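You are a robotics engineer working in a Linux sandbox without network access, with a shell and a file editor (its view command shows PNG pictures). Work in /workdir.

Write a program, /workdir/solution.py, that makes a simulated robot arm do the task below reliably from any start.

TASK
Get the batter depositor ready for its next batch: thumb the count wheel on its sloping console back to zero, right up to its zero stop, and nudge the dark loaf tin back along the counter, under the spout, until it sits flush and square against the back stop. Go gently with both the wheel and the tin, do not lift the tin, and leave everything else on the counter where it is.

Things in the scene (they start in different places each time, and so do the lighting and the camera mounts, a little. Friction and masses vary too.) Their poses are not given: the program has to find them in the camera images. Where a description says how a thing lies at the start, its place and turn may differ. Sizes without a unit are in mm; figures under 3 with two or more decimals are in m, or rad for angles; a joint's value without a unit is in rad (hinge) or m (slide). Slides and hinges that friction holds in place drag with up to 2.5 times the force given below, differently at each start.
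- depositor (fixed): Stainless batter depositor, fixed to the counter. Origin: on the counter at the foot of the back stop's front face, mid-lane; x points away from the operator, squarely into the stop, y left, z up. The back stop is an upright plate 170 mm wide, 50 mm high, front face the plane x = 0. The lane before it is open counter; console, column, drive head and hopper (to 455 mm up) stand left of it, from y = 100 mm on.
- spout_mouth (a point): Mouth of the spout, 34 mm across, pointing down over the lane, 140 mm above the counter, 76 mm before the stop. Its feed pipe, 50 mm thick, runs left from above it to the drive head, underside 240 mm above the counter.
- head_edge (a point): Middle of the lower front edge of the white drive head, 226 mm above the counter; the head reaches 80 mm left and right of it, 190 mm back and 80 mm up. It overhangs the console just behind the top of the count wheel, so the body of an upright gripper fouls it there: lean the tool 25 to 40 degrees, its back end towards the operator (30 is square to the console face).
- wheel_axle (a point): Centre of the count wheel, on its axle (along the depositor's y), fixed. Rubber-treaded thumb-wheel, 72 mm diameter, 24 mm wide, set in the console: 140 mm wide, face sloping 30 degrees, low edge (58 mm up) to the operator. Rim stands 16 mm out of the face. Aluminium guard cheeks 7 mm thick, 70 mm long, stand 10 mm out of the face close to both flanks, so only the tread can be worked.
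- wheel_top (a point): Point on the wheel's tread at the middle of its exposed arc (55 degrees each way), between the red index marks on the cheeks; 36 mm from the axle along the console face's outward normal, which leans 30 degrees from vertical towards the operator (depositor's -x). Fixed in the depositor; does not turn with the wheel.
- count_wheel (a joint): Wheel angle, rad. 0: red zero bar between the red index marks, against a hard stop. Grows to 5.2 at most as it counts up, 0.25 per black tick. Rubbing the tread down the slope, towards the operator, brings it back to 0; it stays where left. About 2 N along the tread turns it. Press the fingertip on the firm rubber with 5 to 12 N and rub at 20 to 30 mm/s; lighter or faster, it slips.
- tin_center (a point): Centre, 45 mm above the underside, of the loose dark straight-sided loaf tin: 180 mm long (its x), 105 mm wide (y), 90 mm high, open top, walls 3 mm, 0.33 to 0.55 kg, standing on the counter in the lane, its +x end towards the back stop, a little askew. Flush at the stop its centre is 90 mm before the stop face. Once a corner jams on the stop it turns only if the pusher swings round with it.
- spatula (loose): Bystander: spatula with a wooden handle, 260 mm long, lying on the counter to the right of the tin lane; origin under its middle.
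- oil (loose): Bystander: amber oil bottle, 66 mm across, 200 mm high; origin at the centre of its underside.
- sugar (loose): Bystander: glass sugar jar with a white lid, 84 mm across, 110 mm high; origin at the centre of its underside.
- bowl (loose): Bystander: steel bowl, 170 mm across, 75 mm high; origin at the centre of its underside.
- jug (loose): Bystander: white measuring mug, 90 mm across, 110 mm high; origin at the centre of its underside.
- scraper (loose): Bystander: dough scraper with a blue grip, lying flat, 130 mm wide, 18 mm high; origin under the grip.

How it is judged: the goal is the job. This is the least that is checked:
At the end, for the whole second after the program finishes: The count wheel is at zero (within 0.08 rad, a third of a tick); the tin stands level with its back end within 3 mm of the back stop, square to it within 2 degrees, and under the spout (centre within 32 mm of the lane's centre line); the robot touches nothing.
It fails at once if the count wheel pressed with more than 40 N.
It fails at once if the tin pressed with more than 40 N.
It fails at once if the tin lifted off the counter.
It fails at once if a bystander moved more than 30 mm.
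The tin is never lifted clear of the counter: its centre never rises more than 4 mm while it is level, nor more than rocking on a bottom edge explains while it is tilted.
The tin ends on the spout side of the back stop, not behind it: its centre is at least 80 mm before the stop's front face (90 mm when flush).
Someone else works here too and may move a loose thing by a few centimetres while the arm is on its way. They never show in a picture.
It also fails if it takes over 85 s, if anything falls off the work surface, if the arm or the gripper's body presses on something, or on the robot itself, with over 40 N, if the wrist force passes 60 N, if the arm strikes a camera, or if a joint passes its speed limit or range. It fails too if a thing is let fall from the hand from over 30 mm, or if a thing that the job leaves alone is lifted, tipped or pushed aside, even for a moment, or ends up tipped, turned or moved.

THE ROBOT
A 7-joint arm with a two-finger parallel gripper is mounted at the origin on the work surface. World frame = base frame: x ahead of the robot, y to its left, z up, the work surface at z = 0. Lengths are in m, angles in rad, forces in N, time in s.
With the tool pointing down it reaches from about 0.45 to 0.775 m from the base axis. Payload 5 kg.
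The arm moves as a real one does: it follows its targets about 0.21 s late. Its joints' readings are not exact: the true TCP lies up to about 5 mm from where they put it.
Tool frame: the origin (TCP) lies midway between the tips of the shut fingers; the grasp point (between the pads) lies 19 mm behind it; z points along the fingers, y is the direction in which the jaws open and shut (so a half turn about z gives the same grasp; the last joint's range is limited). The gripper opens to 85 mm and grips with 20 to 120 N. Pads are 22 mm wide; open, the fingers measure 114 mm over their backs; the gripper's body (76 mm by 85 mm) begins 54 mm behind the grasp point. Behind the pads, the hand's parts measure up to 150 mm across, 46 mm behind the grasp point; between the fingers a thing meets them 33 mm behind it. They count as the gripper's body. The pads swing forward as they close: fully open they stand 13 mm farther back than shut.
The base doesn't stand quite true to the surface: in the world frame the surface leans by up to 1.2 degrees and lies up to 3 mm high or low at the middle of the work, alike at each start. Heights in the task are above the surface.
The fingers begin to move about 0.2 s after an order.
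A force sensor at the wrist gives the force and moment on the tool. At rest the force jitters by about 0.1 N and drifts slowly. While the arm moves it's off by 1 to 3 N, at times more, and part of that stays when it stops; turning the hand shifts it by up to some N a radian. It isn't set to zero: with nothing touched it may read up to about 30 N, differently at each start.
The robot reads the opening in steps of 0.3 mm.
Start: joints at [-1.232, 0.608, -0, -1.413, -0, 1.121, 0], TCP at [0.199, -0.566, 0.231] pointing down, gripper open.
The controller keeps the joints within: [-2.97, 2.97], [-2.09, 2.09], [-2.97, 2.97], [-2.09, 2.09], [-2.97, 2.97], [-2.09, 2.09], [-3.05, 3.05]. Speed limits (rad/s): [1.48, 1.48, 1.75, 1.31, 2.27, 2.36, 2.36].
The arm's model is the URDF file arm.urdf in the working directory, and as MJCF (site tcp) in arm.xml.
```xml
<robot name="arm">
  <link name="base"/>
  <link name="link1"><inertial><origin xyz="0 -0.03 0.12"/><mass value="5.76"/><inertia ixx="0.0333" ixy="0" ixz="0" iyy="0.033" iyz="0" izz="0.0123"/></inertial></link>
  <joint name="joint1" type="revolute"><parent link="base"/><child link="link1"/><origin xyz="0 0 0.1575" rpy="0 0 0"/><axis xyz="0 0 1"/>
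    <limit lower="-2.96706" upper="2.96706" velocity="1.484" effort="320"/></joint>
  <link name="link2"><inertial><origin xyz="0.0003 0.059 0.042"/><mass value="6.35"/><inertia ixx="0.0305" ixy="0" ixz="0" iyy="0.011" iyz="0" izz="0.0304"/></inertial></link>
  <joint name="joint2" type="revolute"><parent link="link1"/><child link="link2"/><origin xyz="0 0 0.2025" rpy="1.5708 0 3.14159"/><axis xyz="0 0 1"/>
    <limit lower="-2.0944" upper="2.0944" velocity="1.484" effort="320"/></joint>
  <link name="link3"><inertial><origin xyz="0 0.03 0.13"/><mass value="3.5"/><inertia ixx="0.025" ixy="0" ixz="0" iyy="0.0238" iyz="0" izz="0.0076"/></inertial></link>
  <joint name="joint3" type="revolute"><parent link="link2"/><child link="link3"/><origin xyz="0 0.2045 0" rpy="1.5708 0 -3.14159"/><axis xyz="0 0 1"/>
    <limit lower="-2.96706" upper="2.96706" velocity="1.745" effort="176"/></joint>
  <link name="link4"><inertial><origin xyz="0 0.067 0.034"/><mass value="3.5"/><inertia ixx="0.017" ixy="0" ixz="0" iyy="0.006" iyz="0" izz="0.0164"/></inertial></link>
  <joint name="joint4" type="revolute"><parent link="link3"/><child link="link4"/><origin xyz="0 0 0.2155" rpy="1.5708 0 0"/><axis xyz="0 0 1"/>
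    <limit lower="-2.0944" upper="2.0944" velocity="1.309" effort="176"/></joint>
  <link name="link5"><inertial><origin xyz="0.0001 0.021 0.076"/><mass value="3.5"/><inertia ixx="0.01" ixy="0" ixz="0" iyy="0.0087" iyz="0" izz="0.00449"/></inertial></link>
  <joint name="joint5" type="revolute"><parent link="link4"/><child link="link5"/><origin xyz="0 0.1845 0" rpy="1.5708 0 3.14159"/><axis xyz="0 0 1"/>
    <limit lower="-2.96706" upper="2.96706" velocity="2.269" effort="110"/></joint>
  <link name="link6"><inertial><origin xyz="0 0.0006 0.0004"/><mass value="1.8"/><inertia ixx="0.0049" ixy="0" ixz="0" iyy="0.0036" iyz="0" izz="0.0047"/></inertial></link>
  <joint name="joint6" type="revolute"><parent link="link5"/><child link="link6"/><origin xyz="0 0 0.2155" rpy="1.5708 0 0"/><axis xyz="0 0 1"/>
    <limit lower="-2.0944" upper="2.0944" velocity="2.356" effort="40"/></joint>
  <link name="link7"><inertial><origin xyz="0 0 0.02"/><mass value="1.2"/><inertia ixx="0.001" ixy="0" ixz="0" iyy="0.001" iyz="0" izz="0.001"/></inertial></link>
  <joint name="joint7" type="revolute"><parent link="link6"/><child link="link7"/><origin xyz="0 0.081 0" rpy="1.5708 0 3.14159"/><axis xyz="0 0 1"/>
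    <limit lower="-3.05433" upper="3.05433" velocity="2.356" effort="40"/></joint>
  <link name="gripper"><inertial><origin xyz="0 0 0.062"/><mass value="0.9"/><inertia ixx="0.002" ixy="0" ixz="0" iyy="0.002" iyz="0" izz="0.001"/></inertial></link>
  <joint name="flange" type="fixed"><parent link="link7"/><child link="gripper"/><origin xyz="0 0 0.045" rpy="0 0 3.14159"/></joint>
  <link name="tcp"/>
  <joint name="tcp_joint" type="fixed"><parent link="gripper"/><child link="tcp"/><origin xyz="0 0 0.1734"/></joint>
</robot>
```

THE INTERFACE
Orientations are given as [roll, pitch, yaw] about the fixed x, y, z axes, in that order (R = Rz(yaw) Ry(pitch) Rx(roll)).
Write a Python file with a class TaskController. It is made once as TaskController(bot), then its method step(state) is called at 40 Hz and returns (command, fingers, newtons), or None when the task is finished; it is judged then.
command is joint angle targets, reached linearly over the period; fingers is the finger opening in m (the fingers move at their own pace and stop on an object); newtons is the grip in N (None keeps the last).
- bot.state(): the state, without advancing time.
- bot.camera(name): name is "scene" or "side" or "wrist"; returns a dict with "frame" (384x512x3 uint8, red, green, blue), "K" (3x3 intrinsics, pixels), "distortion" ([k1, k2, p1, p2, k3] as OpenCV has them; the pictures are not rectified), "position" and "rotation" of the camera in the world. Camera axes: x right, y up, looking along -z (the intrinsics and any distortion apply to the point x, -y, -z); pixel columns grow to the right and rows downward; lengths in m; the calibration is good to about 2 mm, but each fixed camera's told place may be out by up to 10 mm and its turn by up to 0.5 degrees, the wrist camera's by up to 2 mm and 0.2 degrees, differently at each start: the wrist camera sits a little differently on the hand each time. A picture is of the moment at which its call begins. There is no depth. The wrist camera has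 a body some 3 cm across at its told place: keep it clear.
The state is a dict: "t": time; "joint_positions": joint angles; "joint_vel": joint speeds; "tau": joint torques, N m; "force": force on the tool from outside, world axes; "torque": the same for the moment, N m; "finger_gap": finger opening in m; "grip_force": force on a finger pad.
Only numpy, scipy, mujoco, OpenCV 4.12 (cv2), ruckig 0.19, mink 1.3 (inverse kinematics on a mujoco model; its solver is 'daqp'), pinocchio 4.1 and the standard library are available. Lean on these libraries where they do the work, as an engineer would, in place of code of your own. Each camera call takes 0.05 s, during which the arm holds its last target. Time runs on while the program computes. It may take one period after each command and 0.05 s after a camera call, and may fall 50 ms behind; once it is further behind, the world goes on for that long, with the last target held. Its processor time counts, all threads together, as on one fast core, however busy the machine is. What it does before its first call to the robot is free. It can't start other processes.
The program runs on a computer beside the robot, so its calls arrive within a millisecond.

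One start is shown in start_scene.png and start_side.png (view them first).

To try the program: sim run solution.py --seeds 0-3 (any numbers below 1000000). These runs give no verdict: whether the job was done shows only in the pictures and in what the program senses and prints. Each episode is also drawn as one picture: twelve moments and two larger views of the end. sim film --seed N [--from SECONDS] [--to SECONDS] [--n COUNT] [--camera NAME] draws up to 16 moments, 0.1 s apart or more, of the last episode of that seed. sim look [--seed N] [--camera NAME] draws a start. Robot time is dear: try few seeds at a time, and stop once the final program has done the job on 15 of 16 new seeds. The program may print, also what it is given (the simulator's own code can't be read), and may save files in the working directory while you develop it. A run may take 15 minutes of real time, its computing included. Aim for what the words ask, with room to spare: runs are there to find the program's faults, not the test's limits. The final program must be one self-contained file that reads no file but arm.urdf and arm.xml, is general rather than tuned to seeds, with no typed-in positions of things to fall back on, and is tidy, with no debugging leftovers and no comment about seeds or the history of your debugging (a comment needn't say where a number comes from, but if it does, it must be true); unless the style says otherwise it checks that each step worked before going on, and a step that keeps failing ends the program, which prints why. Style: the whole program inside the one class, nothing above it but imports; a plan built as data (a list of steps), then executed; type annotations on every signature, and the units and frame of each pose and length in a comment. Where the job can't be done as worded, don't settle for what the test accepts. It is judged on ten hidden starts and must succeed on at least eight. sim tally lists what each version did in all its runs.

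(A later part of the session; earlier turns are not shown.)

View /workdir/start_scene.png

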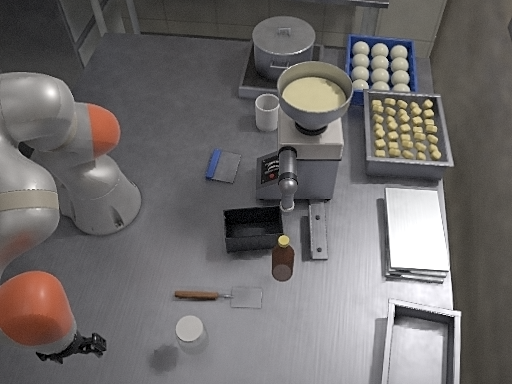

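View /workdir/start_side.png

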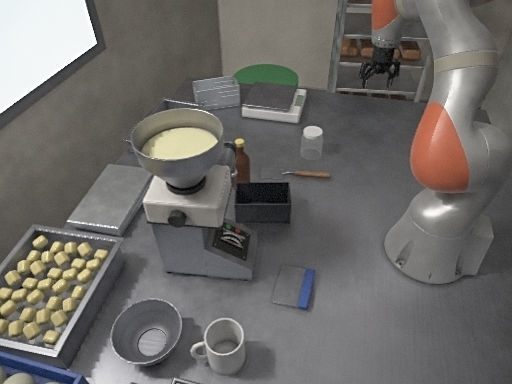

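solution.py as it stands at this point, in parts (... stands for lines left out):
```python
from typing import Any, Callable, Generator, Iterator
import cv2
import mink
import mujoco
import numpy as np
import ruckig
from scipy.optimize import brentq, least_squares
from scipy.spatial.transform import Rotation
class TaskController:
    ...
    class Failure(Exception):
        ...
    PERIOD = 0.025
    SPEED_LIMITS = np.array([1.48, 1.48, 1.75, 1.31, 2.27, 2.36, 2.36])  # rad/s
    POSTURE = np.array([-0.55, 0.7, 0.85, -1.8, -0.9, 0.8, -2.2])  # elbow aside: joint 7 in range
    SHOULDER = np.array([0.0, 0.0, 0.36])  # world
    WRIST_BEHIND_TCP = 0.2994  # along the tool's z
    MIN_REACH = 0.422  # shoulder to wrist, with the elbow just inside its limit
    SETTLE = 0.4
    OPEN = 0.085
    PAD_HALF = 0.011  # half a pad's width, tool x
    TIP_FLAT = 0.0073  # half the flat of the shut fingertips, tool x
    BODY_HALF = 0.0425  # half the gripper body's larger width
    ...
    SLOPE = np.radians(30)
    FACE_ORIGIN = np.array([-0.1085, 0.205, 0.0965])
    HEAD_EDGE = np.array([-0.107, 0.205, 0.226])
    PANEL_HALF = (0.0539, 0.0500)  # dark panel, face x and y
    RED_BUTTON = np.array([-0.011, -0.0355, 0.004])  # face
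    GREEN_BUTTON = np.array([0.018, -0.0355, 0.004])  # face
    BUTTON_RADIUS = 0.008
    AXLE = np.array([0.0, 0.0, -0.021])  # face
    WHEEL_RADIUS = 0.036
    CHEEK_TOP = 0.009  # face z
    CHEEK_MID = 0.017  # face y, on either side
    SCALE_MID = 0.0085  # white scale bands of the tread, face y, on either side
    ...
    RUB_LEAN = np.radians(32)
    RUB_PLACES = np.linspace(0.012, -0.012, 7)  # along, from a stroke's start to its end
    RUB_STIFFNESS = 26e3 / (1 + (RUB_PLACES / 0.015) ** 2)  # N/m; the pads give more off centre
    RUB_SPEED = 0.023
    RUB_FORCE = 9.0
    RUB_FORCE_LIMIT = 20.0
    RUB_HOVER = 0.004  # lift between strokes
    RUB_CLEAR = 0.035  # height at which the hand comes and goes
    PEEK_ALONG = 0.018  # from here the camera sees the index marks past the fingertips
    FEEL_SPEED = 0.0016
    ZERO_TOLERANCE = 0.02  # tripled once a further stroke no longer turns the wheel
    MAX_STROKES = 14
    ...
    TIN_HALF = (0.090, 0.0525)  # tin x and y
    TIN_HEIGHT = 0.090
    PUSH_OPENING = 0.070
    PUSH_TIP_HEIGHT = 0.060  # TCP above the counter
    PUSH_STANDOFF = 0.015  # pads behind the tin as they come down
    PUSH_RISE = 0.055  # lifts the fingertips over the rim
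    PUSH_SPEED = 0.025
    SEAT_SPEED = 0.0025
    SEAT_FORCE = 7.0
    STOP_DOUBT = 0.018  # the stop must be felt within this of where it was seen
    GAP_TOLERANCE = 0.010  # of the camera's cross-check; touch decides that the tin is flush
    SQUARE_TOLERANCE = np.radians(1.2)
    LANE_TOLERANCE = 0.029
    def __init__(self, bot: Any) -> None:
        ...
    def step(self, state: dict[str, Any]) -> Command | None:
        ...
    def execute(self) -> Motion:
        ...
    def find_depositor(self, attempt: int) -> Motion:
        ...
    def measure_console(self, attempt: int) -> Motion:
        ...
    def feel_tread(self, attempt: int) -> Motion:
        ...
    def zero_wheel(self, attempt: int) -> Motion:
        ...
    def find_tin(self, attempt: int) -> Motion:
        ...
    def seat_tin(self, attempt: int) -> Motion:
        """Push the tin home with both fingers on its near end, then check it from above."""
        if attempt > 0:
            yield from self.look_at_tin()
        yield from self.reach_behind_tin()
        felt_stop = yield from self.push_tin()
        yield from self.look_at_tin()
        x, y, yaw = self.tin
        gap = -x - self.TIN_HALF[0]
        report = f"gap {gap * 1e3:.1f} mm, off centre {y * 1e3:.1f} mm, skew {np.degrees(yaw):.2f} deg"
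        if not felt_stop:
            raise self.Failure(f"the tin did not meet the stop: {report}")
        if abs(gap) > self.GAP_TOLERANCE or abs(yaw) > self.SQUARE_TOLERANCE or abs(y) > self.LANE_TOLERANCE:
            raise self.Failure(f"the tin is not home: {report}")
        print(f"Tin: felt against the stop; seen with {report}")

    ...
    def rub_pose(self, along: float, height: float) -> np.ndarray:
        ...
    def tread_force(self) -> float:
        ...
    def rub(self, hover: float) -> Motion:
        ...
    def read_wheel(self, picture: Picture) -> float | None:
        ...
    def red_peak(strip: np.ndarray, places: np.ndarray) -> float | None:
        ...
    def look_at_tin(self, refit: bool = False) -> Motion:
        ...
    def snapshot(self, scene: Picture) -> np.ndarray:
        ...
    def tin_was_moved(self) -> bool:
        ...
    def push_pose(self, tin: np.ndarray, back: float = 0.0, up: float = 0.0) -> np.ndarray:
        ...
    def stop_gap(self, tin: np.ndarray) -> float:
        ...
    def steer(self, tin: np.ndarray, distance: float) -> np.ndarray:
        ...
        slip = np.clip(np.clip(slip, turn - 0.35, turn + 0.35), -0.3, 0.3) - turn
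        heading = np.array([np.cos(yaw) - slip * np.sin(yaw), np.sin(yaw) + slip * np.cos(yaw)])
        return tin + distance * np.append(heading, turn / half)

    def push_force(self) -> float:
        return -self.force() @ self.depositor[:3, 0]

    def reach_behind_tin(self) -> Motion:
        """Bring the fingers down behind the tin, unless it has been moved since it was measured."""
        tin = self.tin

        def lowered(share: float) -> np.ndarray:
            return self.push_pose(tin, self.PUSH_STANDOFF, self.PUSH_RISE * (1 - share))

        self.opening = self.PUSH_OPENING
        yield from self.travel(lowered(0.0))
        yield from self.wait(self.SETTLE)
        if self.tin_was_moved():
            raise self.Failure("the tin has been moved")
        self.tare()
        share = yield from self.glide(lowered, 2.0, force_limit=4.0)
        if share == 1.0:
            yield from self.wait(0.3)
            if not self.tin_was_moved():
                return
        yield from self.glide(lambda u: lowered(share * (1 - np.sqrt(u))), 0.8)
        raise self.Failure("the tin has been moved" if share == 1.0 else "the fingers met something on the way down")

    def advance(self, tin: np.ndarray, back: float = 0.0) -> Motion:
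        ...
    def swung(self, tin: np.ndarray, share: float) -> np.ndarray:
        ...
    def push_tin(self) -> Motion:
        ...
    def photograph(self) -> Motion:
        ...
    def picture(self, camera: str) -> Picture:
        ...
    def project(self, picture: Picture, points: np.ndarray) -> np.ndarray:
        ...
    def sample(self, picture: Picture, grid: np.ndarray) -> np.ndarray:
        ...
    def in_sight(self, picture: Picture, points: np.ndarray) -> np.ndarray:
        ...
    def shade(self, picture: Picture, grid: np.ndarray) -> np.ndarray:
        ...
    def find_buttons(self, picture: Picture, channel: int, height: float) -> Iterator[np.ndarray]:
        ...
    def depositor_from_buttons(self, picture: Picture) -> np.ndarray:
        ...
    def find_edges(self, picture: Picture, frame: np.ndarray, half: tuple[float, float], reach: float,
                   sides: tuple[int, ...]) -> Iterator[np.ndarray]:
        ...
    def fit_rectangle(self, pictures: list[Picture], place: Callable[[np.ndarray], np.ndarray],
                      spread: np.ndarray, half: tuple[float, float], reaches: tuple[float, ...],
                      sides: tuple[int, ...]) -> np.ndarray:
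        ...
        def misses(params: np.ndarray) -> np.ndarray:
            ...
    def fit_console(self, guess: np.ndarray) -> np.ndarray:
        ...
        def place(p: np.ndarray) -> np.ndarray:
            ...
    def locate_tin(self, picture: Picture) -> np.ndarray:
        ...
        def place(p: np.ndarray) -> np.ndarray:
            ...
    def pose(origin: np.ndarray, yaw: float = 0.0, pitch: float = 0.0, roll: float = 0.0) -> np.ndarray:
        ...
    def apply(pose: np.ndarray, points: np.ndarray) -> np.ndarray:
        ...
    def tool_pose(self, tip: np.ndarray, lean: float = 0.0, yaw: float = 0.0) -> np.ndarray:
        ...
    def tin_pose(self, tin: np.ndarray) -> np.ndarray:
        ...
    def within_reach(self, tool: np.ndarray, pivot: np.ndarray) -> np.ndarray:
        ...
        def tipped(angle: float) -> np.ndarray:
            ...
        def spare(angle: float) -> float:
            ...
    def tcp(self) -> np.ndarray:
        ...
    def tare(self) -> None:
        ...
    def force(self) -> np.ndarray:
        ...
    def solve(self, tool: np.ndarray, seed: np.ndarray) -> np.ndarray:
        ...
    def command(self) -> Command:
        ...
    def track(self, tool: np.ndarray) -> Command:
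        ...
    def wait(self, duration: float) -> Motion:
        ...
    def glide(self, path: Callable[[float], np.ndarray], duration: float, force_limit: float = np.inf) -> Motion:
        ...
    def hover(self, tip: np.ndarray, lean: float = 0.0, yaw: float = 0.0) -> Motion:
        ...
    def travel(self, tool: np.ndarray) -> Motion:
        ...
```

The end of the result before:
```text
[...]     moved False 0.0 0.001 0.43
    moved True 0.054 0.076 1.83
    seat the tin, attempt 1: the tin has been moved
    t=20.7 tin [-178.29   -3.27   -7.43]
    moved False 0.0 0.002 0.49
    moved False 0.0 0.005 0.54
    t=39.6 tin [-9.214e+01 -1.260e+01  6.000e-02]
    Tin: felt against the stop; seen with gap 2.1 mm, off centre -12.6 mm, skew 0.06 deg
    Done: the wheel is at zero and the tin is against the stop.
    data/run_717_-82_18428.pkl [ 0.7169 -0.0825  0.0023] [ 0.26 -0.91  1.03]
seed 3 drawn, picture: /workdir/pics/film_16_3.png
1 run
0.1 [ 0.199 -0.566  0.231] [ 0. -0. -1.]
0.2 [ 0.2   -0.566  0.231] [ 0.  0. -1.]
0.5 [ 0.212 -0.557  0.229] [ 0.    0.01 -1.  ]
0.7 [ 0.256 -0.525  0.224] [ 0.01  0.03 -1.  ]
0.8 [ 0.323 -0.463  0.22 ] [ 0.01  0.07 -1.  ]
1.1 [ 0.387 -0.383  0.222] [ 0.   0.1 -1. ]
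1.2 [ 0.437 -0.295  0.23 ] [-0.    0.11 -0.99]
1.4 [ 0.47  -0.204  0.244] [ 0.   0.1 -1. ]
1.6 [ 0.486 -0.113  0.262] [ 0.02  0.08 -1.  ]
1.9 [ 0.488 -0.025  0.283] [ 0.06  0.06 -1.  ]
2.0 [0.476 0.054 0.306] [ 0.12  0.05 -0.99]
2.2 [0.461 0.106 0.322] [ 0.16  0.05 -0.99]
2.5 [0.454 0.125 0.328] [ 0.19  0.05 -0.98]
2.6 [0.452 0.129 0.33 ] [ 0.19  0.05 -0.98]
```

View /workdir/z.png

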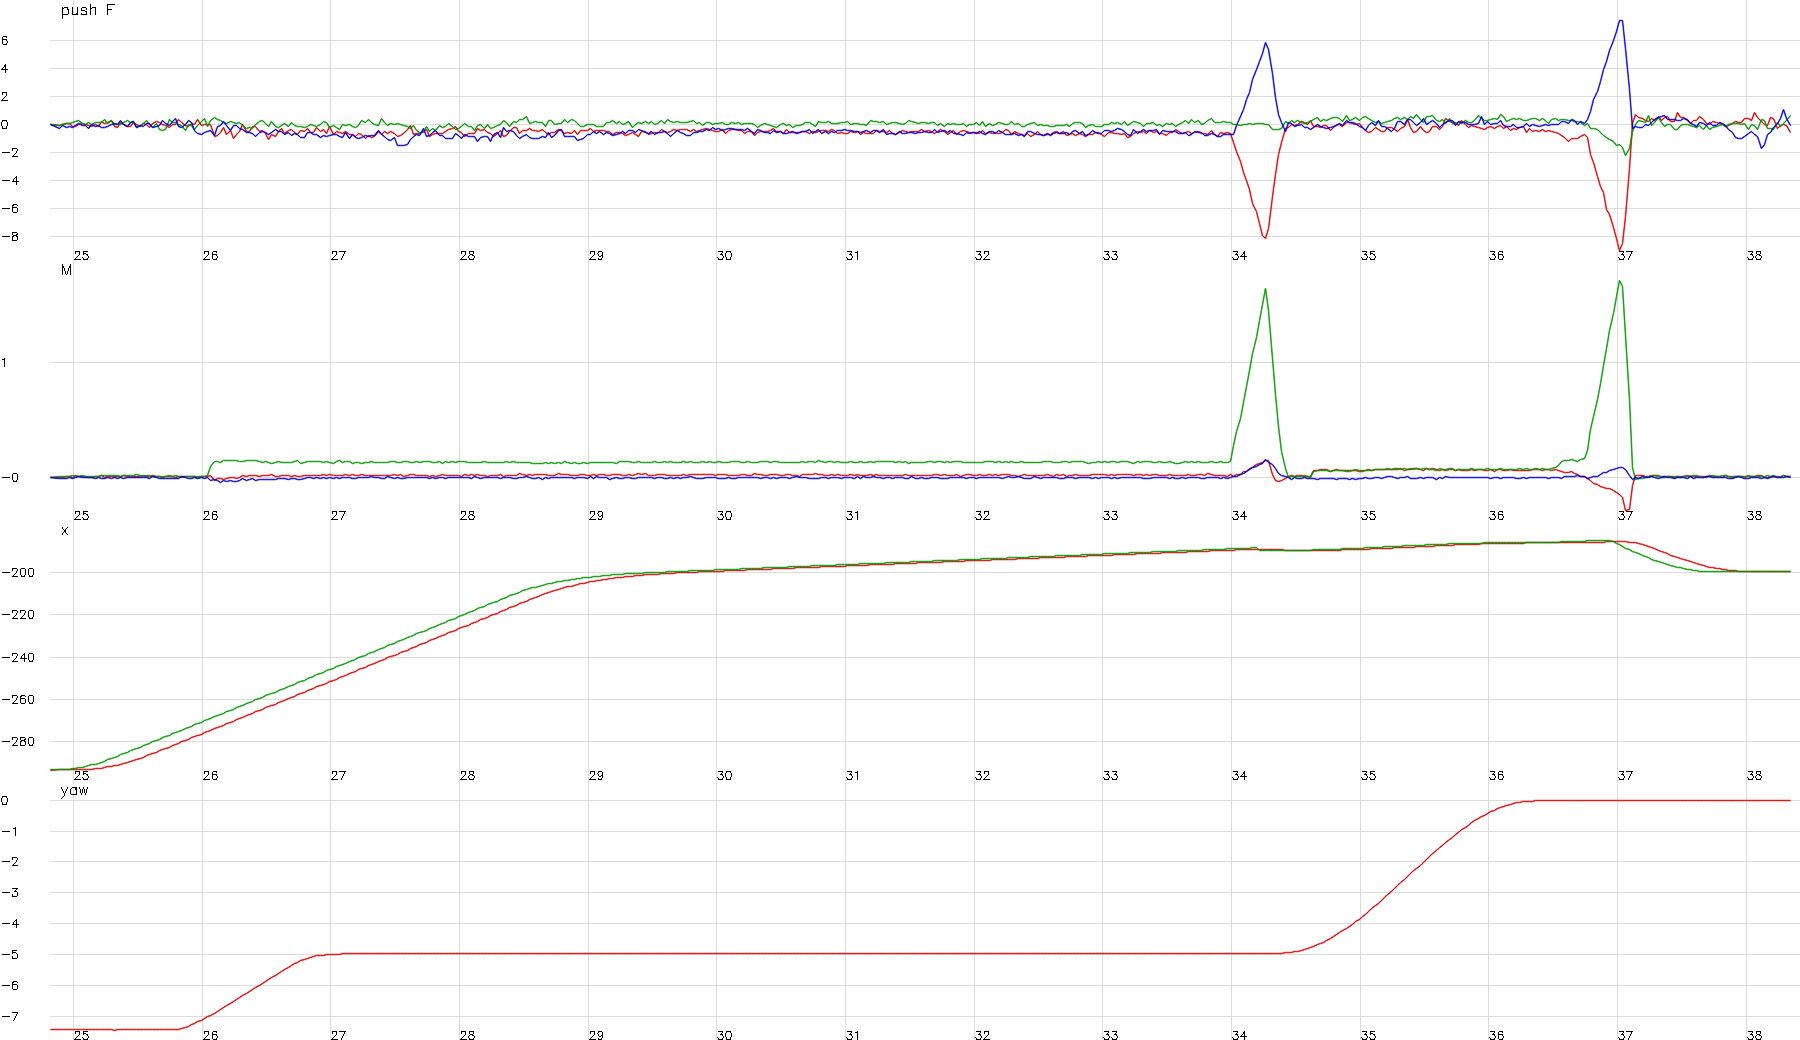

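```bash
cd /workdir; python - <<'E'
s=open('solution.py').read()
s=s.replace("""        if attempt > 0:
            yield from self.look_at_tin()
        yield from self.reach_behind_tin()
""","""        watch = True
        if attempt > 0:
            before = self.tin
            yield from self.look_at_tin()
            watch = np.linalg.norm((self.tin - before)[:2]) > 0.005  # else a shadow may have raised the alarm
        yield from self.reach_behind_tin(watch)
""").replace('''    def reach_behind_tin(self) -> Motion:
        """Bring the fingers down behind the tin, unless it has been moved since it was measured."""''','''    def reach_behind_tin(self, watch: bool) -> Motion:
        """Bring the fingers down behind the tin; with `watch`, only if it is still where it was measured."""''').replace("        if self.tin_was_moved():","        if watch and self.tin_was_moved():").replace("if not self.tin_was_moved():","if not (watch and self.tin_was_moved()):")
open('solution.py','w').write(s)
E
cat > dev/ext.py <<'E'
from dev.off import *
s=mk()
for x in (.68,.70,.76):
 for y in (-.11,-.05,.06):
  for yaw in (-10,0,10):
    s.depositor=s.pose(np.array([x,y,0]),np.radians(yaw),-.017)
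    try:
        head=s.apply(s.depositor,s.HEAD_EDGE);c=-s.apply(np.linalg.inv(s.rub_pose(s.PEEK_ALONG,.01)),head)[0]
        le=[np.degrees(np.arccos(-s.rub_pose(a,h)[:3,2]@s.depositor[:3,2])) for a,h in((.018,.004),(.012,0),(-.012,0),(0,.035))]
        q=s.solve(s.rub_pose(0,.035),s.POSTURE);m=0;q=s.solve(s.rub_pose(.012,0),q)
        for a in np.arange(.012,-.012,-.000575): q2=s.solve(s.rub_pose(a,0),q);m=max(m,abs(q2-q).max()*40);q=q2
        for o,l,w in (([-0.065,-0.08,0.16],.25,.5),([-.035,0,.085],.45,0),([-.09,-.04,.14],.15,0)):
            t=s.FACE_ORIGIN+o;s.solve(s.within_reach(s.tool_pose(t,l,w),t),s.POSTURE)
        for t in ([-.24,0,.22],[-.24,0,-.22]): s.solve(s.push_pose(np.array(t),.015),s.POSTURE)
        if c<.055 or m>.3: print(x,y,yaw,round(c*1e3),np.round(le),round(m,2))
    except s.Failure as e: print(x,y,yaw,e)
E
python -m dev.ext; awk 'length>120{print FILENAME": "FNR": "length}' solution.py; cat solution.py
```

```text
0.68 -0.11 -10 53 [32. 32. 32. 32.] 0.08
0.68 -0.11 0 52 [32. 31. 27. 27.] 0.14
0.68 -0.11 10 35 [25. 24. 20. 20.] 0.17
0.68 -0.05 -10 53 [32. 32. 32. 32.] 0.07
0.68 -0.05 0 53 [32. 32. 31. 30.] 0.11
0.68 -0.05 10 40 [27. 26. 22. 22.] 0.19
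0.68 0.06 -10 53 [32. 32. 32. 32.] 0.07
0.68 0.06 0 53 [32. 32. 32. 32.] 0.07
0.68 0.06 10 53 [32. 32. 30. 29.] 0.11
0.7 -0.11 -10 53 [32. 32. 32. 32.] 0.08
0.7 -0.11 0 53 [32. 32. 31. 30.] 0.11
0.7 -0.11 10 43 [28. 28. 24. 23.] 0.23
0.7 -0.05 -10 53 [32. 32. 32. 32.] 0.07
0.7 -0.05 0 53 [32. 32. 32. 32.] 0.08
0.7 -0.05 10 48 [30. 30. 26. 25.] 0.17
0.7 0.06 -10 53 [32. 32. 32. 32.] 0.07
0.7 0.06 0 53 [32. 32. 32. 32.] 0.07
0.7 0.06 10 53 [32. 32. 32. 32.] 0.08
0.76 -0.11 -10 53 [32. 32. 32. 32.] 0.09
0.76 -0.11 0 53 [32. 32. 32. 32.] 0.11
0.76 -0.11 10 53 [32. 32. 32. 32.] 0.14
0.76 -0.05 -10 53 [32. 32. 32. 32.] 0.08
0.76 -0.05 0 53 [32. 32. 32. 32.] 0.09
0.76 -0.05 10 53 [32. 32. 32. 32.] 0.11
0.76 0.06 -10 53 [32. 32. 32. 32.] 0.07
0.76 0.06 0 53 [32. 32. 32. 32.] 0.08
0.76 0.06 10 53 [32. 32. 32. 32.] 0.09
solution.py: 241: 121
from typing import Any, Callable, Generator, Iterator

import cv2
import mink
import mujoco
import numpy as np
import ruckig
from scipy.optimize import brentq, least_squares
from scipy.spatial.transform import Rotation


class TaskController:
    """Zeroes the depositor's count wheel, then nudges the loaf tin against the back stop.

    Lengths are in m, angles in rad, forces in N, times in s. Poses are 4x4 matrices. Frames:
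      world      the robot's base frame.
      depositor  foot of the back stop, mid-lane; x into the stop, y left, z up.
      face       on the console face under the wheel top; x up the slope, y left, z out of it.
      tin        middle of the tin's underside; x along it towards the stop, z up.
      tool       TCP; z along the fingers, y along the jaws, x towards the wrist camera.
    The wrist camera is always kept on the operator's side, clear of the head and the spout.
    """

    class Failure(Exception):
        """A step did not work; the message says why."""

    Command = tuple[np.ndarray, float, None]
    Motion = Generator[Command, None, Any]
    Picture = dict[str, Any]

    # Arm.
    PERIOD = 0.025
    SPEED_LIMITS = np.array([1.48, 1.48, 1.75, 1.31, 2.27, 2.36, 2.36])  # rad/s
    POSTURE = np.array([-0.55, 0.7, 0.85, -1.8, -0.9, 0.8, -2.2])  # elbow aside: joint 7 in range
    SHOULDER = np.array([0.0, 0.0, 0.36])  # world
    WRIST_BEHIND_TCP = 0.2994  # along the tool's z
    MIN_REACH = 0.422  # shoulder to wrist, with the elbow just inside its limit
    SETTLE = 0.4
    OPEN = 0.085
    PAD_HALF = 0.011  # half a pad's width, tool x
    TIP_FLAT = 0.0073  # half the flat of the shut fingertips, tool x
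    BODY_HALF = 0.0425  # half the gripper body's larger width

    # Depositor; points are in the depositor frame unless noted.
    SLOPE = np.radians(30)
    FACE_ORIGIN = np.array([-0.1085, 0.205, 0.0965])
    HEAD_EDGE = np.array([-0.107, 0.205, 0.226])
    PANEL_HALF = (0.0539, 0.0500)  # dark panel, face x and y
    RED_BUTTON = np.array([-0.011, -0.0355, 0.004])  # face
    GREEN_BUTTON = np.array([0.018, -0.0355, 0.004])  # face
    BUTTON_RADIUS = 0.008
    AXLE = np.array([0.0, 0.0, -0.021])  # face
    WHEEL_RADIUS = 0.036
    CHEEK_TOP = 0.009  # face z
    CHEEK_MID = 0.017  # face y, on either side
    SCALE_MID = 0.0085  # white scale bands of the tread, face y, on either side

    # Rubbing the wheel. Along: the fingertip's place up-slope of the axle, square to the tool.
    # Height: its distance off the seen tread, along the tool.
    RUB_LEAN = np.radians(32)
    RUB_PLACES = np.linspace(0.012, -0.012, 7)  # along, from a stroke's start to its end
    RUB_STIFFNESS = 26e3 / (1 + (RUB_PLACES / 0.015) ** 2)  # N/m; the pads give more off centre
    RUB_SPEED = 0.023
    RUB_FORCE = 9.0
    RUB_FORCE_LIMIT = 20.0
    RUB_HOVER = 0.004  # lift between strokes
    RUB_CLEAR = 0.035  # height at which the hand comes and goes
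    PEEK_ALONG = 0.018  # from here the camera sees the index marks past the fingertips
    FEEL_SPEED = 0.0016
    ZERO_TOLERANCE = 0.02  # tripled once a further stroke no longer turns the wheel
    MAX_STROKES = 14

    # Pushing the tin.
    TIN_HALF = (0.090, 0.0525)  # tin x and y
    TIN_HEIGHT = 0.090
    PUSH_OPENING = 0.070
    PUSH_TIP_HEIGHT = 0.060  # TCP above the counter
    PUSH_STANDOFF = 0.015  # pads behind the tin as they come down
    PUSH_RISE = 0.055  # lifts the fingertips over the rim
    PUSH_SPEED = 0.025
    SEAT_SPEED = 0.0025
    SEAT_FORCE = 7.0
    STOP_DOUBT = 0.018  # the stop must be felt within this of where it was seen
    GAP_TOLERANCE = 0.010  # of the camera's cross-check; touch decides that the tin is flush
    SQUARE_TOLERANCE = np.radians(1.2)
    LANE_TOLERANCE = 0.029

    def __init__(self, bot: Any) -> None:
        self.bot = bot
        self.model = mujoco.MjModel.from_xml_path("arm.xml")
        self.solver = mink.Configuration(self.model)
        self.reader = mink.Configuration(self.model)
        self.tcp_task = mink.FrameTask("tcp", "site", 1.0, 0.5, lm_damping=1e-3)
        self.elbow_task = mink.PostureTask(self.model, 0.003 * np.array([1, 1, 1, 0, 0.5, 0, 1]))
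        self.elbow_task.set_target(self.POSTURE)
        self.limits = [mink.ConfigurationLimit(self.model, min_distance_from_limits=0.015)]
        self.face = self.pose(self.FACE_ORIGIN, pitch=-self.SLOPE)  # in the depositor frame

        self.state = bot.state()
        self.joints = np.array(self.state["joint_positions"])  # last joint targets
        self.opening = self.OPEN
        self.force_zero = np.array(self.state["force"])  # world
        self.depositor = np.eye(4)  # in the world frame, once found
        self.console_views: list[TaskController.Picture] = []
        self.rub_heights = np.zeros(len(self.RUB_PLACES))  # heights that press with RUB_FORCE
        self.tin = np.zeros(3)  # x, y, yaw in the depositor frame, once found
        self.tin_snapshot = np.zeros(0)  # how the scene camera saw it then

        # Name, action, number of attempts. An action raises Failure unless its check passes.
        self.plan = [
            ("find the depositor", self.find_depositor, 3),
            ("measure the console", self.measure_console, 2),
            ("feel for the wheel's tread", self.feel_tread, 2),
            ("zero the count wheel", self.zero_wheel, 1),
            ("find the tin", self.find_tin, 2),
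            ("seat the tin", self.seat_tin, 3),
        ]
        self.program = self.execute()

    def step(self, state: dict[str, Any]) -> Command | None:
        self.state = state
        return next(self.program, None)

    def execute(self) -> Motion:
        for name, action, attempts in self.plan:
            for attempt in range(attempts):
                try:
                    yield from action(attempt)
                    break
                except self.Failure as failure:
                    print(f"{name}, attempt {attempt + 1}: {failure}")
            else:
                print(f"Stopped: could not {name}.")
                return
        print("Done: the wheel is at zero and the tin is against the stop.")

    # ------------------------------------------------------------------ steps

    def find_depositor(self, attempt: int) -> Motion:
        """Survey the counter from high up, panning on each new attempt."""
        pan = self.pose(np.zeros(3), yaw=(0.28, 0.52, 0.04)[attempt])
        yield from self.travel(pan @ self.tool_pose(np.array([0.47, 0.0, 0.33]), lean=0.2))
        picture = yield from self.photograph()
        self.console_views = [picture]
        self.depositor = self.fit_console(self.depositor_from_buttons(picture))

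    def measure_console(self, attempt: int) -> Motion:
        """Add a side view and a close view of the console, and fit the depositor's pose to all views."""
        back = np.array([-0.01 * attempt, 0.0, 0.0])
        for offset, lean, yaw in (([-0.065, -0.08, 0.16], 0.25, 0.5), ([-0.035, 0.0, 0.085], 0.45, 0.0)):
            yield from self.hover(self.FACE_ORIGIN + offset + back, lean, yaw)
            self.console_views.append((yield from self.photograph()))
        self.depositor = self.fit_console(self.depositor)

    def feel_tread(self, attempt: int) -> Motion:
        """Lower the shut fingertips onto the wheel to learn at what height they press on it."""
        head = self.apply(self.depositor, self.HEAD_EDGE)  # world
        if -self.apply(np.linalg.inv(self.rub_pose(self.PEEK_ALONG, 0.01)), head)[0] < self.BODY_HALF:
            raise self.Failure("the hand cannot lean far enough to clear the drive head")
        self.opening = 0.0
        yield from self.travel(self.rub_pose(0.0, self.RUB_CLEAR))
        height = 0.005 + 0.005 * attempt
        yield from self.glide(lambda u: self.rub_pose(0.0, self.RUB_CLEAR + u * (height - self.RUB_CLEAR)), 0.9)
        yield from self.wait(self.SETTLE)
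        self.tare()
        while self.tread_force() < 1.5 and height > -0.006:
            height -= self.FEEL_SPEED * self.PERIOD
            yield self.track(self.rub_pose(0.0, height))
        yield from self.wait(0.5)
        pressed = self.tread_force()
        yield from self.glide(lambda u: self.rub_pose(0.0, height + u * self.RUB_HOVER), 0.25)
        if pressed < 3.0:
            raise self.Failure("no tread under the fingertips")
        self.rub_heights = height + pressed / self.RUB_STIFFNESS.max() - self.RUB_FORCE / self.RUB_STIFFNESS

    def zero_wheel(self, attempt: int) -> Motion:
        """Rub the tread down the slope until the red bar stands between the index marks."""
        along, hover = 0.0, self.rub_heights.max() + self.RUB_HOVER
        angle = None
        for stroke in range(self.MAX_STROKES + 1):
            yield from self.glide(lambda u: self.rub_pose(along + u * (self.PEEK_ALONG - along), hover), 0.4)
            before, angle = angle, self.read_wheel((yield from self.photograph()))
            on_stop = None not in (before, angle) and abs(angle - before) < 0.01
            at_zero = angle is not None and abs(angle) < self.ZERO_TOLERANCE * (3 if on_stop else 1)
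            if at_zero or stroke == self.MAX_STROKES:
                break
            along = yield from self.rub(hover)
        yield from self.travel(self.rub_pose(0.0, self.RUB_CLEAR))
        if not at_zero:
            raise self.Failure("the red bar does not come to the index marks")
        print(f"Wheel: {angle:.3f} rad after {stroke} strokes")

    def find_tin(self, attempt: int) -> Motion:
        """Back out from under the drive head and look down on the lane."""
        self.opening = self.OPEN
        yield from self.hover(self.FACE_ORIGIN + [-0.09, -0.04, 0.14], lean=0.15)
        yield from self.look_at_tin(refit=True)

    def seat_tin(self, attempt: int) -> Motion:
        """Push the tin home with both fingers on its near end, then check it from above."""
        watch = True
        if attempt > 0:
            before = self.tin
            yield from self.look_at_tin()
            watch = np.linalg.norm((self.tin - before)[:2]) > 0.005  # else a shadow may have raised the alarm
        yield from self.reach_behind_tin(watch)
        felt_stop = yield from self.push_tin()
        yield from self.look_at_tin()
        x, y, yaw = self.tin
        gap = -x - self.TIN_HALF[0]
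        report = f"gap {gap * 1e3:.1f} mm, off centre {y * 1e3:.1f} mm, skew {np.degrees(yaw):.2f} deg"
        if not felt_stop:
            raise self.Failure(f"the tin did not meet the stop: {report}")
        if abs(gap) > self.GAP_TOLERANCE or abs(yaw) > self.SQUARE_TOLERANCE or abs(y) > self.LANE_TOLERANCE:
            raise self.Failure(f"the tin is not home: {report}")
        print(f"Tin: felt against the stop; seen with {report}")

    # ------------------------------------------------------------------ wheel

    def rub_pose(self, along: float, height: float) -> np.ndarray:
        """World pose of the tool with its tip `along` up-slope of the axle and `height` off the tread."""
        overhang = max(abs(along) - self.TIP_FLAT, 0.0)
        radius = np.sqrt(self.WHEEL_RADIUS**2 - overhang**2) + height
        axle = self.apply(self.face, self.AXLE)  # depositor
        tool = self.tool_pose(axle, self.RUB_LEAN) @ self.pose(np.array([-along, 0.0, -radius]))
        return self.within_reach(tool, axle)

    def tread_force(self) -> float:
        return -self.force() @ self.tcp()[:3, 2]

    def rub(self, hover: float) -> Motion:
        """One stroke down the slope, from and back to height `hover`; returns where along it ended.

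        The arm lags too much to regulate the pressure within a stroke, so each stroke's
        force errors correct the heights of the next.
        """
        places, heights = self.RUB_PLACES, self.rub_heights
        axle = self.apply(self.depositor @ self.face, self.AXLE)  # world
        self.tare()
        yield from self.glide(lambda u: self.rub_pose(
            self.PEEK_ALONG + min(1.5 * u, 1.0) * (places[0] - self.PEEK_ALONG), hover + u * (heights[0] - hover)), 0.35)
        yield from self.wait(0.3)
        stroke = np.arange(places[0], places[-1], -self.RUB_SPEED * self.PERIOD)
        felt = []
        for along in np.append(stroke, [places[-1]] * 6):
            height = np.interp(-along, -places, heights)
            yield self.track(self.rub_pose(along, height))
            felt.append((self.apply(np.linalg.inv(self.tcp()), axle)[0], self.tread_force()))
            if felt[-1][1] > self.RUB_FORCE_LIMIT:
                break
        felt_along, force = np.array(felt[-1:] if len(felt) < 8 else felt[7:]).T
        weights = np.exp(-abs(places[:, None] - felt_along) / 0.002)
        excess = weights @ force / weights.sum(axis=1) - self.RUB_FORCE
        self.rub_heights = heights + 0.7 * excess / self.RUB_STIFFNESS
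        yield from self.glide(lambda u: self.rub_pose(along, height + u * (hover - height)), 0.2)
        return along

    def read_wheel(self, picture: Picture) -> float | None:
        """Angle of the red bar from the index marks, or None if the bar is not in sight."""
        face = self.depositor @ self.face
        sides = np.array([-1.0, 1.0])[:, None] * (1.0 + np.linspace(-0.15, 0.15, 5))
        along = np.linspace(-0.008, 0.008, 81)
        cheeks = np.stack(np.broadcast_arrays(
            along[:, None], sides.ravel() * self.CHEEK_MID, self.CHEEK_TOP), axis=-1)
        index = self.red_peak(self.sample(picture, self.apply(face, cheeks)), along)
        if index is None:  # marks lost in glare: trust the console's measured pose
            index = 0.0
        angles = np.linspace(-0.6, 0.3, 181)
        tread = np.stack(np.broadcast_arrays(
            self.WHEEL_RADIUS * np.sin(angles)[:, None] + index, sides.ravel() * self.SCALE_MID,
            self.WHEEL_RADIUS * np.cos(angles)[:, None]), axis=-1) + self.AXLE
        return self.red_peak(self.sample(picture, self.apply(face, tread)), angles)
< truncated lines 301-424 >
...hotograph(self) -> Motion:
        """Let the arm come to rest and return a wrist picture."""
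        yield from self.wait(self.SETTLE)
        return self.picture("wrist")

    def picture(self, camera: str) -> Picture:
        """A camera's picture; its `pose` is in the world frame, with OpenCV's camera axes."""
        picture = self.bot.camera(camera)
        pose = np.eye(4)
        pose[:3, :3] = Rotation.from_euler("xyz", picture["rotation"]).as_matrix() * [1, -1, -1]
        pose[:3, 3] = picture["position"]
        return {"image": np.asarray(picture["frame"], np.float32), "pose": pose,
                "K": np.asarray(picture["K"]), "distortion": np.asarray(picture["distortion"])}

    def project(self, picture: Picture, points: np.ndarray) -> np.ndarray:
        """Pixels of world points."""
        local = self.apply(np.linalg.inv(picture["pose"]), points)
        x, y = local[..., 0] / local[..., 2], local[..., 1] / local[..., 2]
        k1, k2, p1, p2, k3 = picture["distortion"]
        r2 = x * x + y * y
        radial = 1 + r2 * (k1 + r2 * (k2 + r2 * k3))
        bent = np.stack([x * radial + 2 * p1 * x * y + p2 * (r2 + 2 * x * x),
                         y * radial + 2 * p2 * x * y + p1 * (r2 + 2 * y * y)], axis=-1)
        return bent @ picture["K"][:2, :2].T + picture["K"][:2, 2]

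    def sample(self, picture: Picture, grid: np.ndarray) -> np.ndarray:
        """RGB values at a 2-D grid of world points."""
        pixels = self.project(picture, grid).astype(np.float32)
        return cv2.remap(picture["image"], pixels, None, cv2.INTER_LINEAR, borderMode=cv2.BORDER_REPLICATE)

    def in_sight(self, picture: Picture, points: np.ndarray) -> np.ndarray:
        """Which world points are inside the picture and clear of the open fingers in its lower corners."""
        pixels = self.project(picture, points)
        column, row = pixels[..., 0], pixels[..., 1]
        inside = (column > 2) & (column < 509) & (row > 2) & (row < 381)
        return inside & ((row < 258) | ((column > 160) & (column < 368)))

    def shade(self, picture: Picture, grid: np.ndarray) -> np.ndarray:
        """Log brightness at a grid of world points, so that contrast does not depend on the lighting."""
        return np.log(self.sample(picture, grid).mean(axis=-1) + 12.0)

    def find_buttons(self, picture: Picture, channel: int, height: float) -> Iterator[np.ndarray]:
        """World places, at world z `height`, of button-sized spots in which one colour channel stands out."""
        image = cv2.blur(picture["image"], (3, 3))
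        grey = np.median(image[::4, ::4], axis=(0, 1))
        image *= grey.mean() / grey
        eye = picture["pose"][:3, 3]
        others = np.delete(image, channel, axis=2).max(axis=2)
        for ratio in (1.3, 1.15, 1.06):  # glare washes the colours out
            mask = image[..., channel] > ratio * others + 4.0
            _, _, stats, centres = cv2.connectedComponentsWithStats(mask.astype(np.uint8))
            flat = cv2.undistortPoints(centres[:, None], picture["K"], picture["distortion"])[:, 0]
            rays = np.c_[flat, np.ones(len(flat))] @ picture["pose"][:3, :3].T
            depths = (height - eye[2]) / rays[:, 2]
            radii = np.sqrt(stats[:, cv2.CC_STAT_AREA] / np.pi) * depths / picture["K"][0, 0]
            yield from (eye + rays * depths[:, None])[abs(radii / self.BUTTON_RADIUS - 1) < 0.3]

    def depositor_from_buttons(self, picture: Picture) -> np.ndarray:
        """Rough world pose of the depositor from its red and green buttons."""
        model_red, model_green = self.apply(self.face, np.array([self.RED_BUTTON, self.GREEN_BUTTON]))  # depositor
        greens = list(self.find_buttons(picture, 1, model_green[2]))
        for red in self.find_buttons(picture, 0, model_red[2]):
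            for green in greens:
                if abs(np.linalg.norm(green - red) - np.linalg.norm(model_green - model_red)) < 0.005:
                    yaw = np.arctan2(green[1] - red[1], green[0] - red[0])
                    return self.pose(red, yaw) @ self.pose(-model_red)
        raise self.Failure("the console's buttons are not in sight")

    def find_edges(self, picture: Picture, frame: np.ndarray, half: tuple[float, float], reach: float,
                   sides: tuple[int, ...]) -> Iterator[np.ndarray]:
        """Edge points of a dark rectangle, of half sizes `half`, about the world pose `frame`.

        `sides` counts quarter turns from the frame's +x. Each row holds a point of the model's
        edge and its direction (both in `frame`), and the camera and the ray to the seen edge (world).
        """
        eye = picture["pose"][:3, 3]
        across = np.linspace(-reach, reach, 41)
        for side in sides:
            out = np.array([np.cos(side * np.pi / 2), np.sin(side * np.pi / 2), 0.0])
            along = np.cross([0.0, 0.0, 1.0], out)
            extent = half[1 - side % 2] - 0.004
            count = int(extent / 0.005)
            line = out * half[side % 2] + np.linspace(-extent, extent, count * 8)[:, None] * along
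            grid = self.apply(frame, line[:, None] + across[:, None] * out)
            profiles = self.sample(picture, grid).reshape(count, 8, -1, 3).mean(axis=(1, 3))
            profiles = np.minimum.accumulate(profiles[:, ::-1], axis=1)[:, ::-1]  # drops glints on the rim
            rises = np.gradient(cv2.GaussianBlur(profiles, (7, 1), 0), across, axis=1)
            clear = self.in_sight(picture, grid).reshape(count, -1).all(axis=1)
            middles = line.reshape(count, 8, 3).mean(axis=1)
            for middle, profile, rise in zip(middles[clear], profiles[clear], rises[clear]):
                peak = rise.argmax()
                if not 0 < peak < len(rise) - 1 or profile[-1] < 1.15 * profile[0] + 3.0:
                    continue
                left, top, right = rise[peak - 1:peak + 2]
                offset = across[peak] + (across[1] - across[0]) * (left - right) / (2 * (left - 2 * top + right))
                yield np.array([middle, along, eye, self.apply(frame, middle + offset * out) - eye])

    def fit_rectangle(self, pictures: list[Picture], place: Callable[[np.ndarray], np.ndarray],
                      spread: np.ndarray, half: tuple[float, float], reaches: tuple[float, ...],
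                      sides: tuple[int, ...]) -> np.ndarray:
        """Fit the parameters of `place`, a dark rectangle's world pose; each is expected within `spread` of 0."""
        noise = 0.0004

        def misses(params: np.ndarray) -> np.ndarray:
            frame = place(params)
            point, direction = self.apply(frame, edges[:, 0]), edges[:, 1] @ frame[:3, :3].T
            normal = np.cross(direction, edges[:, 3])
            return np.sum((point - edges[:, 2]) * normal, axis=1) / np.linalg.norm(normal, axis=1) / noise

        params = np.zeros(len(spread))
        for reach in reaches:
            edges = np.array([edge for picture in pictures
                              for edge in self.find_edges(picture, place(params), half, reach, sides)])
            if len(edges) < 16:
                raise self.Failure("too few edges in the picture")
            params = least_squares(lambda p: np.append(misses(p), p / spread), params, x_scale=spread,
                                   loss="soft_l1", max_nfev=20).x
        if np.median(abs(misses(params))) > 2.0:
            raise self.Failure("the edges in the picture do not fit")
        return params

    def fit_console(self, guess: np.ndarray) -> np.ndarray:
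        """World pose of the depositor from the edges of the console's dark panel."""
        centre = self.apply(guess, self.FACE_ORIGIN)  # world
        yaw = np.arctan2(guess[1, 0], guess[0, 0])

        def place(p: np.ndarray) -> np.ndarray:
            return self.pose(centre + p[:3], yaw + p[3], p[4], p[5]) @ self.pose(np.zeros(3), pitch=-self.SLOPE)

        spread = np.array([0.02, 0.02, 0.01, 0.2, 0.007, 0.007])
        params = self.fit_rectangle(self.console_views, place, spread, self.PANEL_HALF,
                                    (0.009, 0.005, 0.0025), (0, 1, 2, 3))
        return place(params) @ np.linalg.inv(self.face)

    def locate_tin(self, picture: Picture) -> np.ndarray:
        """The tin's x, y, yaw in the depositor frame, from its rim seen from above."""
        cell = 0.002
        xs, ys = np.arange(-0.40, 0.03, cell), np.arange(-0.17, 0.17, cell)
        grid = self.apply(self.depositor, np.stack(np.broadcast_arrays(xs[:, None], ys, self.TIN_HEIGHT), axis=-1))
        shade = cv2.GaussianBlur(self.shade(picture, grid), (3, 3), 0)
        slopes = [(np.clip(slope, -0.2, 0.2) * self.in_sight(picture, grid)).astype(np.float32)
                  for slope in np.gradient(shade)]
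        x, y = np.mgrid[-55:56, -55:56] * cell
        best, guess = -np.inf, np.zeros(3)
        for yaw in np.radians(np.arange(-36, 37, 2)):
            u, v = x * np.cos(yaw) + y * np.sin(yaw), y * np.cos(yaw) - x * np.sin(yaw)
            body = np.clip(0.5 + np.minimum(self.TIN_HALF[0] - abs(u), self.TIN_HALF[1] - abs(v)) / cell, 0, 1)
            score = sum(cv2.filter2D(slope, -1, -kernel, borderType=cv2.BORDER_CONSTANT)
                        for slope, kernel in zip(slopes, np.gradient(body)))
            row, column = np.unravel_index(score.argmax(), score.shape)
            if score[row, column] > best:
                best, guess = score[row, column], np.array([xs[row], ys[column], yaw])

        def place(p: np.ndarray) -> np.ndarray:
            return self.depositor @ self.tin_pose(guess + p[:3]) @ self.pose(np.array([0, 0, self.TIN_HEIGHT + p[3]]))

        spread = np.array([0.01, 0.01, 0.1, 0.002])
        return guess + self.fit_rectangle([picture], place, spread, self.TIN_HALF, (0.006, 0.005, 0.004), (0, 1, 3))[:3]

    # ------------------------------------------------------------------ geometry

    @staticmethod
    def pose(origin: np.ndarray, yaw: float = 0.0, pitch: float = 0.0, roll: float = 0.0) -> np.ndarray:
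        matrix = np.eye(4)
        matrix[:3, :3] = Rotation.from_euler("xyz", [roll, pitch, yaw]).as_matrix()
        matrix[:3, 3] = origin
        return matrix

    @staticmethod
    def apply(pose: np.ndarray, points: np.ndarray) -> np.ndarray:
        return points @ pose[:3, :3].T + pose[:3, 3]

    def tool_pose(self, tip: np.ndarray, lean: float = 0.0, yaw: float = 0.0) -> np.ndarray:
        """The tool pointing down at `tip`, in tip's frame; at no yaw its back end and camera lean towards -x."""
        return self.pose(tip, yaw, pitch=np.pi - lean)

    def tin_pose(self, tin: np.ndarray) -> np.ndarray:
        return self.pose(np.array([tin[0], tin[1], 0.0]), yaw=tin[2])

    def within_reach(self, tool: np.ndarray, pivot: np.ndarray) -> np.ndarray:
        """World pose of `tool`, tipped forward about `pivot` as far as the elbow needs; both in the depositor frame."""
        local = self.apply(np.linalg.inv(tool), pivot)

        def tipped(angle: float) -> np.ndarray:
            return self.depositor @ tool @ self.pose(local, pitch=angle) @ self.pose(-local)

        def spare(angle: float) -> float:
            wrist = self.apply(tipped(angle), np.array([0.0, 0.0, -self.WRIST_BEHIND_TCP]))
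            return np.linalg.norm(wrist - self.SHOULDER) - self.MIN_REACH

        if spare(0.0) >= 0.0:
            return tipped(0.0)
        if spare(0.5) < 0.0:
            raise self.Failure("the place is too close to the arm's base")
        return tipped(brentq(spare, 0.0, 0.5, xtol=1e-5))

    # ------------------------------------------------------------------ motion

    def tcp(self) -> np.ndarray:
        """World pose of the tool by the joints' readings."""
        self.reader.update(np.asarray(self.state["joint_positions"]))
        return self.reader.get_transform_frame_to_world("tcp", "site").as_matrix()

    def tare(self) -> None:
        self.force_zero = np.array(self.state["force"])

    def force(self) -> np.ndarray:
        """Force on the tool since the last tare, world axes."""
        return self.state["force"] - self.force_zero

    def solve(self, tool: np.ndarray, seed: np.ndarray) -> np.ndarray:
        """Joint angles for a world pose of the tool."""
        self.solver.update(seed)
        self.tcp_task.set_target(mink.SE3.from_matrix(tool))
        for _ in range(60):
            change = mink.solve_ik(self.solver, [self.tcp_task, self.elbow_task], 1.0, "daqp", 1e-6, limits=self.limits)
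            self.solver.integrate_inplace(change / max(1.0, abs(change).max() / 0.3), 1.0)
            if abs(change).max() < 1e-4:
                break
        if np.linalg.norm(self.tcp_task.compute_error(self.solver)) > 0.003:
            raise self.Failure("a pose is out of the arm's reach")
        return self.solver.q.copy()

    def command(self) -> Command:
        return self.joints.copy(), self.opening, None

    def track(self, tool: np.ndarray) -> Command:
        """The command towards a nearby world pose of the tool."""
        change = self.solve(tool, self.joints) - self.joints
        self.joints = self.joints + change / max(1.0, np.max(abs(change) / (0.7 * self.SPEED_LIMITS * self.PERIOD)))
        return self.command()

    def wait(self, duration: float) -> Motion:
        for _ in range(round(duration / self.PERIOD)):
            yield self.command()

    def glide(self, path: Callable[[float], np.ndarray], duration: float, force_limit: float = np.inf) -> Motion:
        """Follow the tool's world poses path(0..1) smoothly; returns how far it got within the force limit."""
        share = 0.0
        for u in np.linspace(0.0, 1.0, round(duration / self.PERIOD) + 1)[1:]:
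            if np.linalg.norm(self.force()) > force_limit:
                break
            share = u * u * (3 - 2 * u)
            yield self.track(path(share))
        return share

    def hover(self, tip: np.ndarray, lean: float = 0.0, yaw: float = 0.0) -> Motion:
        """Travel until the TCP is at `tip`, in the depositor frame."""
        yield from self.travel(self.within_reach(self.tool_pose(tip, lean, yaw), tip))

    def travel(self, tool: np.ndarray) -> Motion:
        """Move through free space, straight in joint space, to a world pose of the tool."""
        request, trajectory = ruckig.InputParameter(7), ruckig.Trajectory(7)
        request.current_position = self.joints
        request.target_position = self.solve(tool, self.POSTURE)
        request.max_velocity = 0.65 * self.SPEED_LIMITS
        request.max_acceleration = 1.5 * self.SPEED_LIMITS
        request.max_jerk = 8.0 * self.SPEED_LIMITS
        request.synchronization = ruckig.Synchronization.Phase
        ruckig.Ruckig(7).calculate(request, trajectory)
        for t in np.arange(0.0, trajectory.duration, self.PERIOD) + self.PERIOD:
            self.joints = np.array(trajectory.at_time(min(t, trajectory.duration))[0])
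            yield self.command()
```

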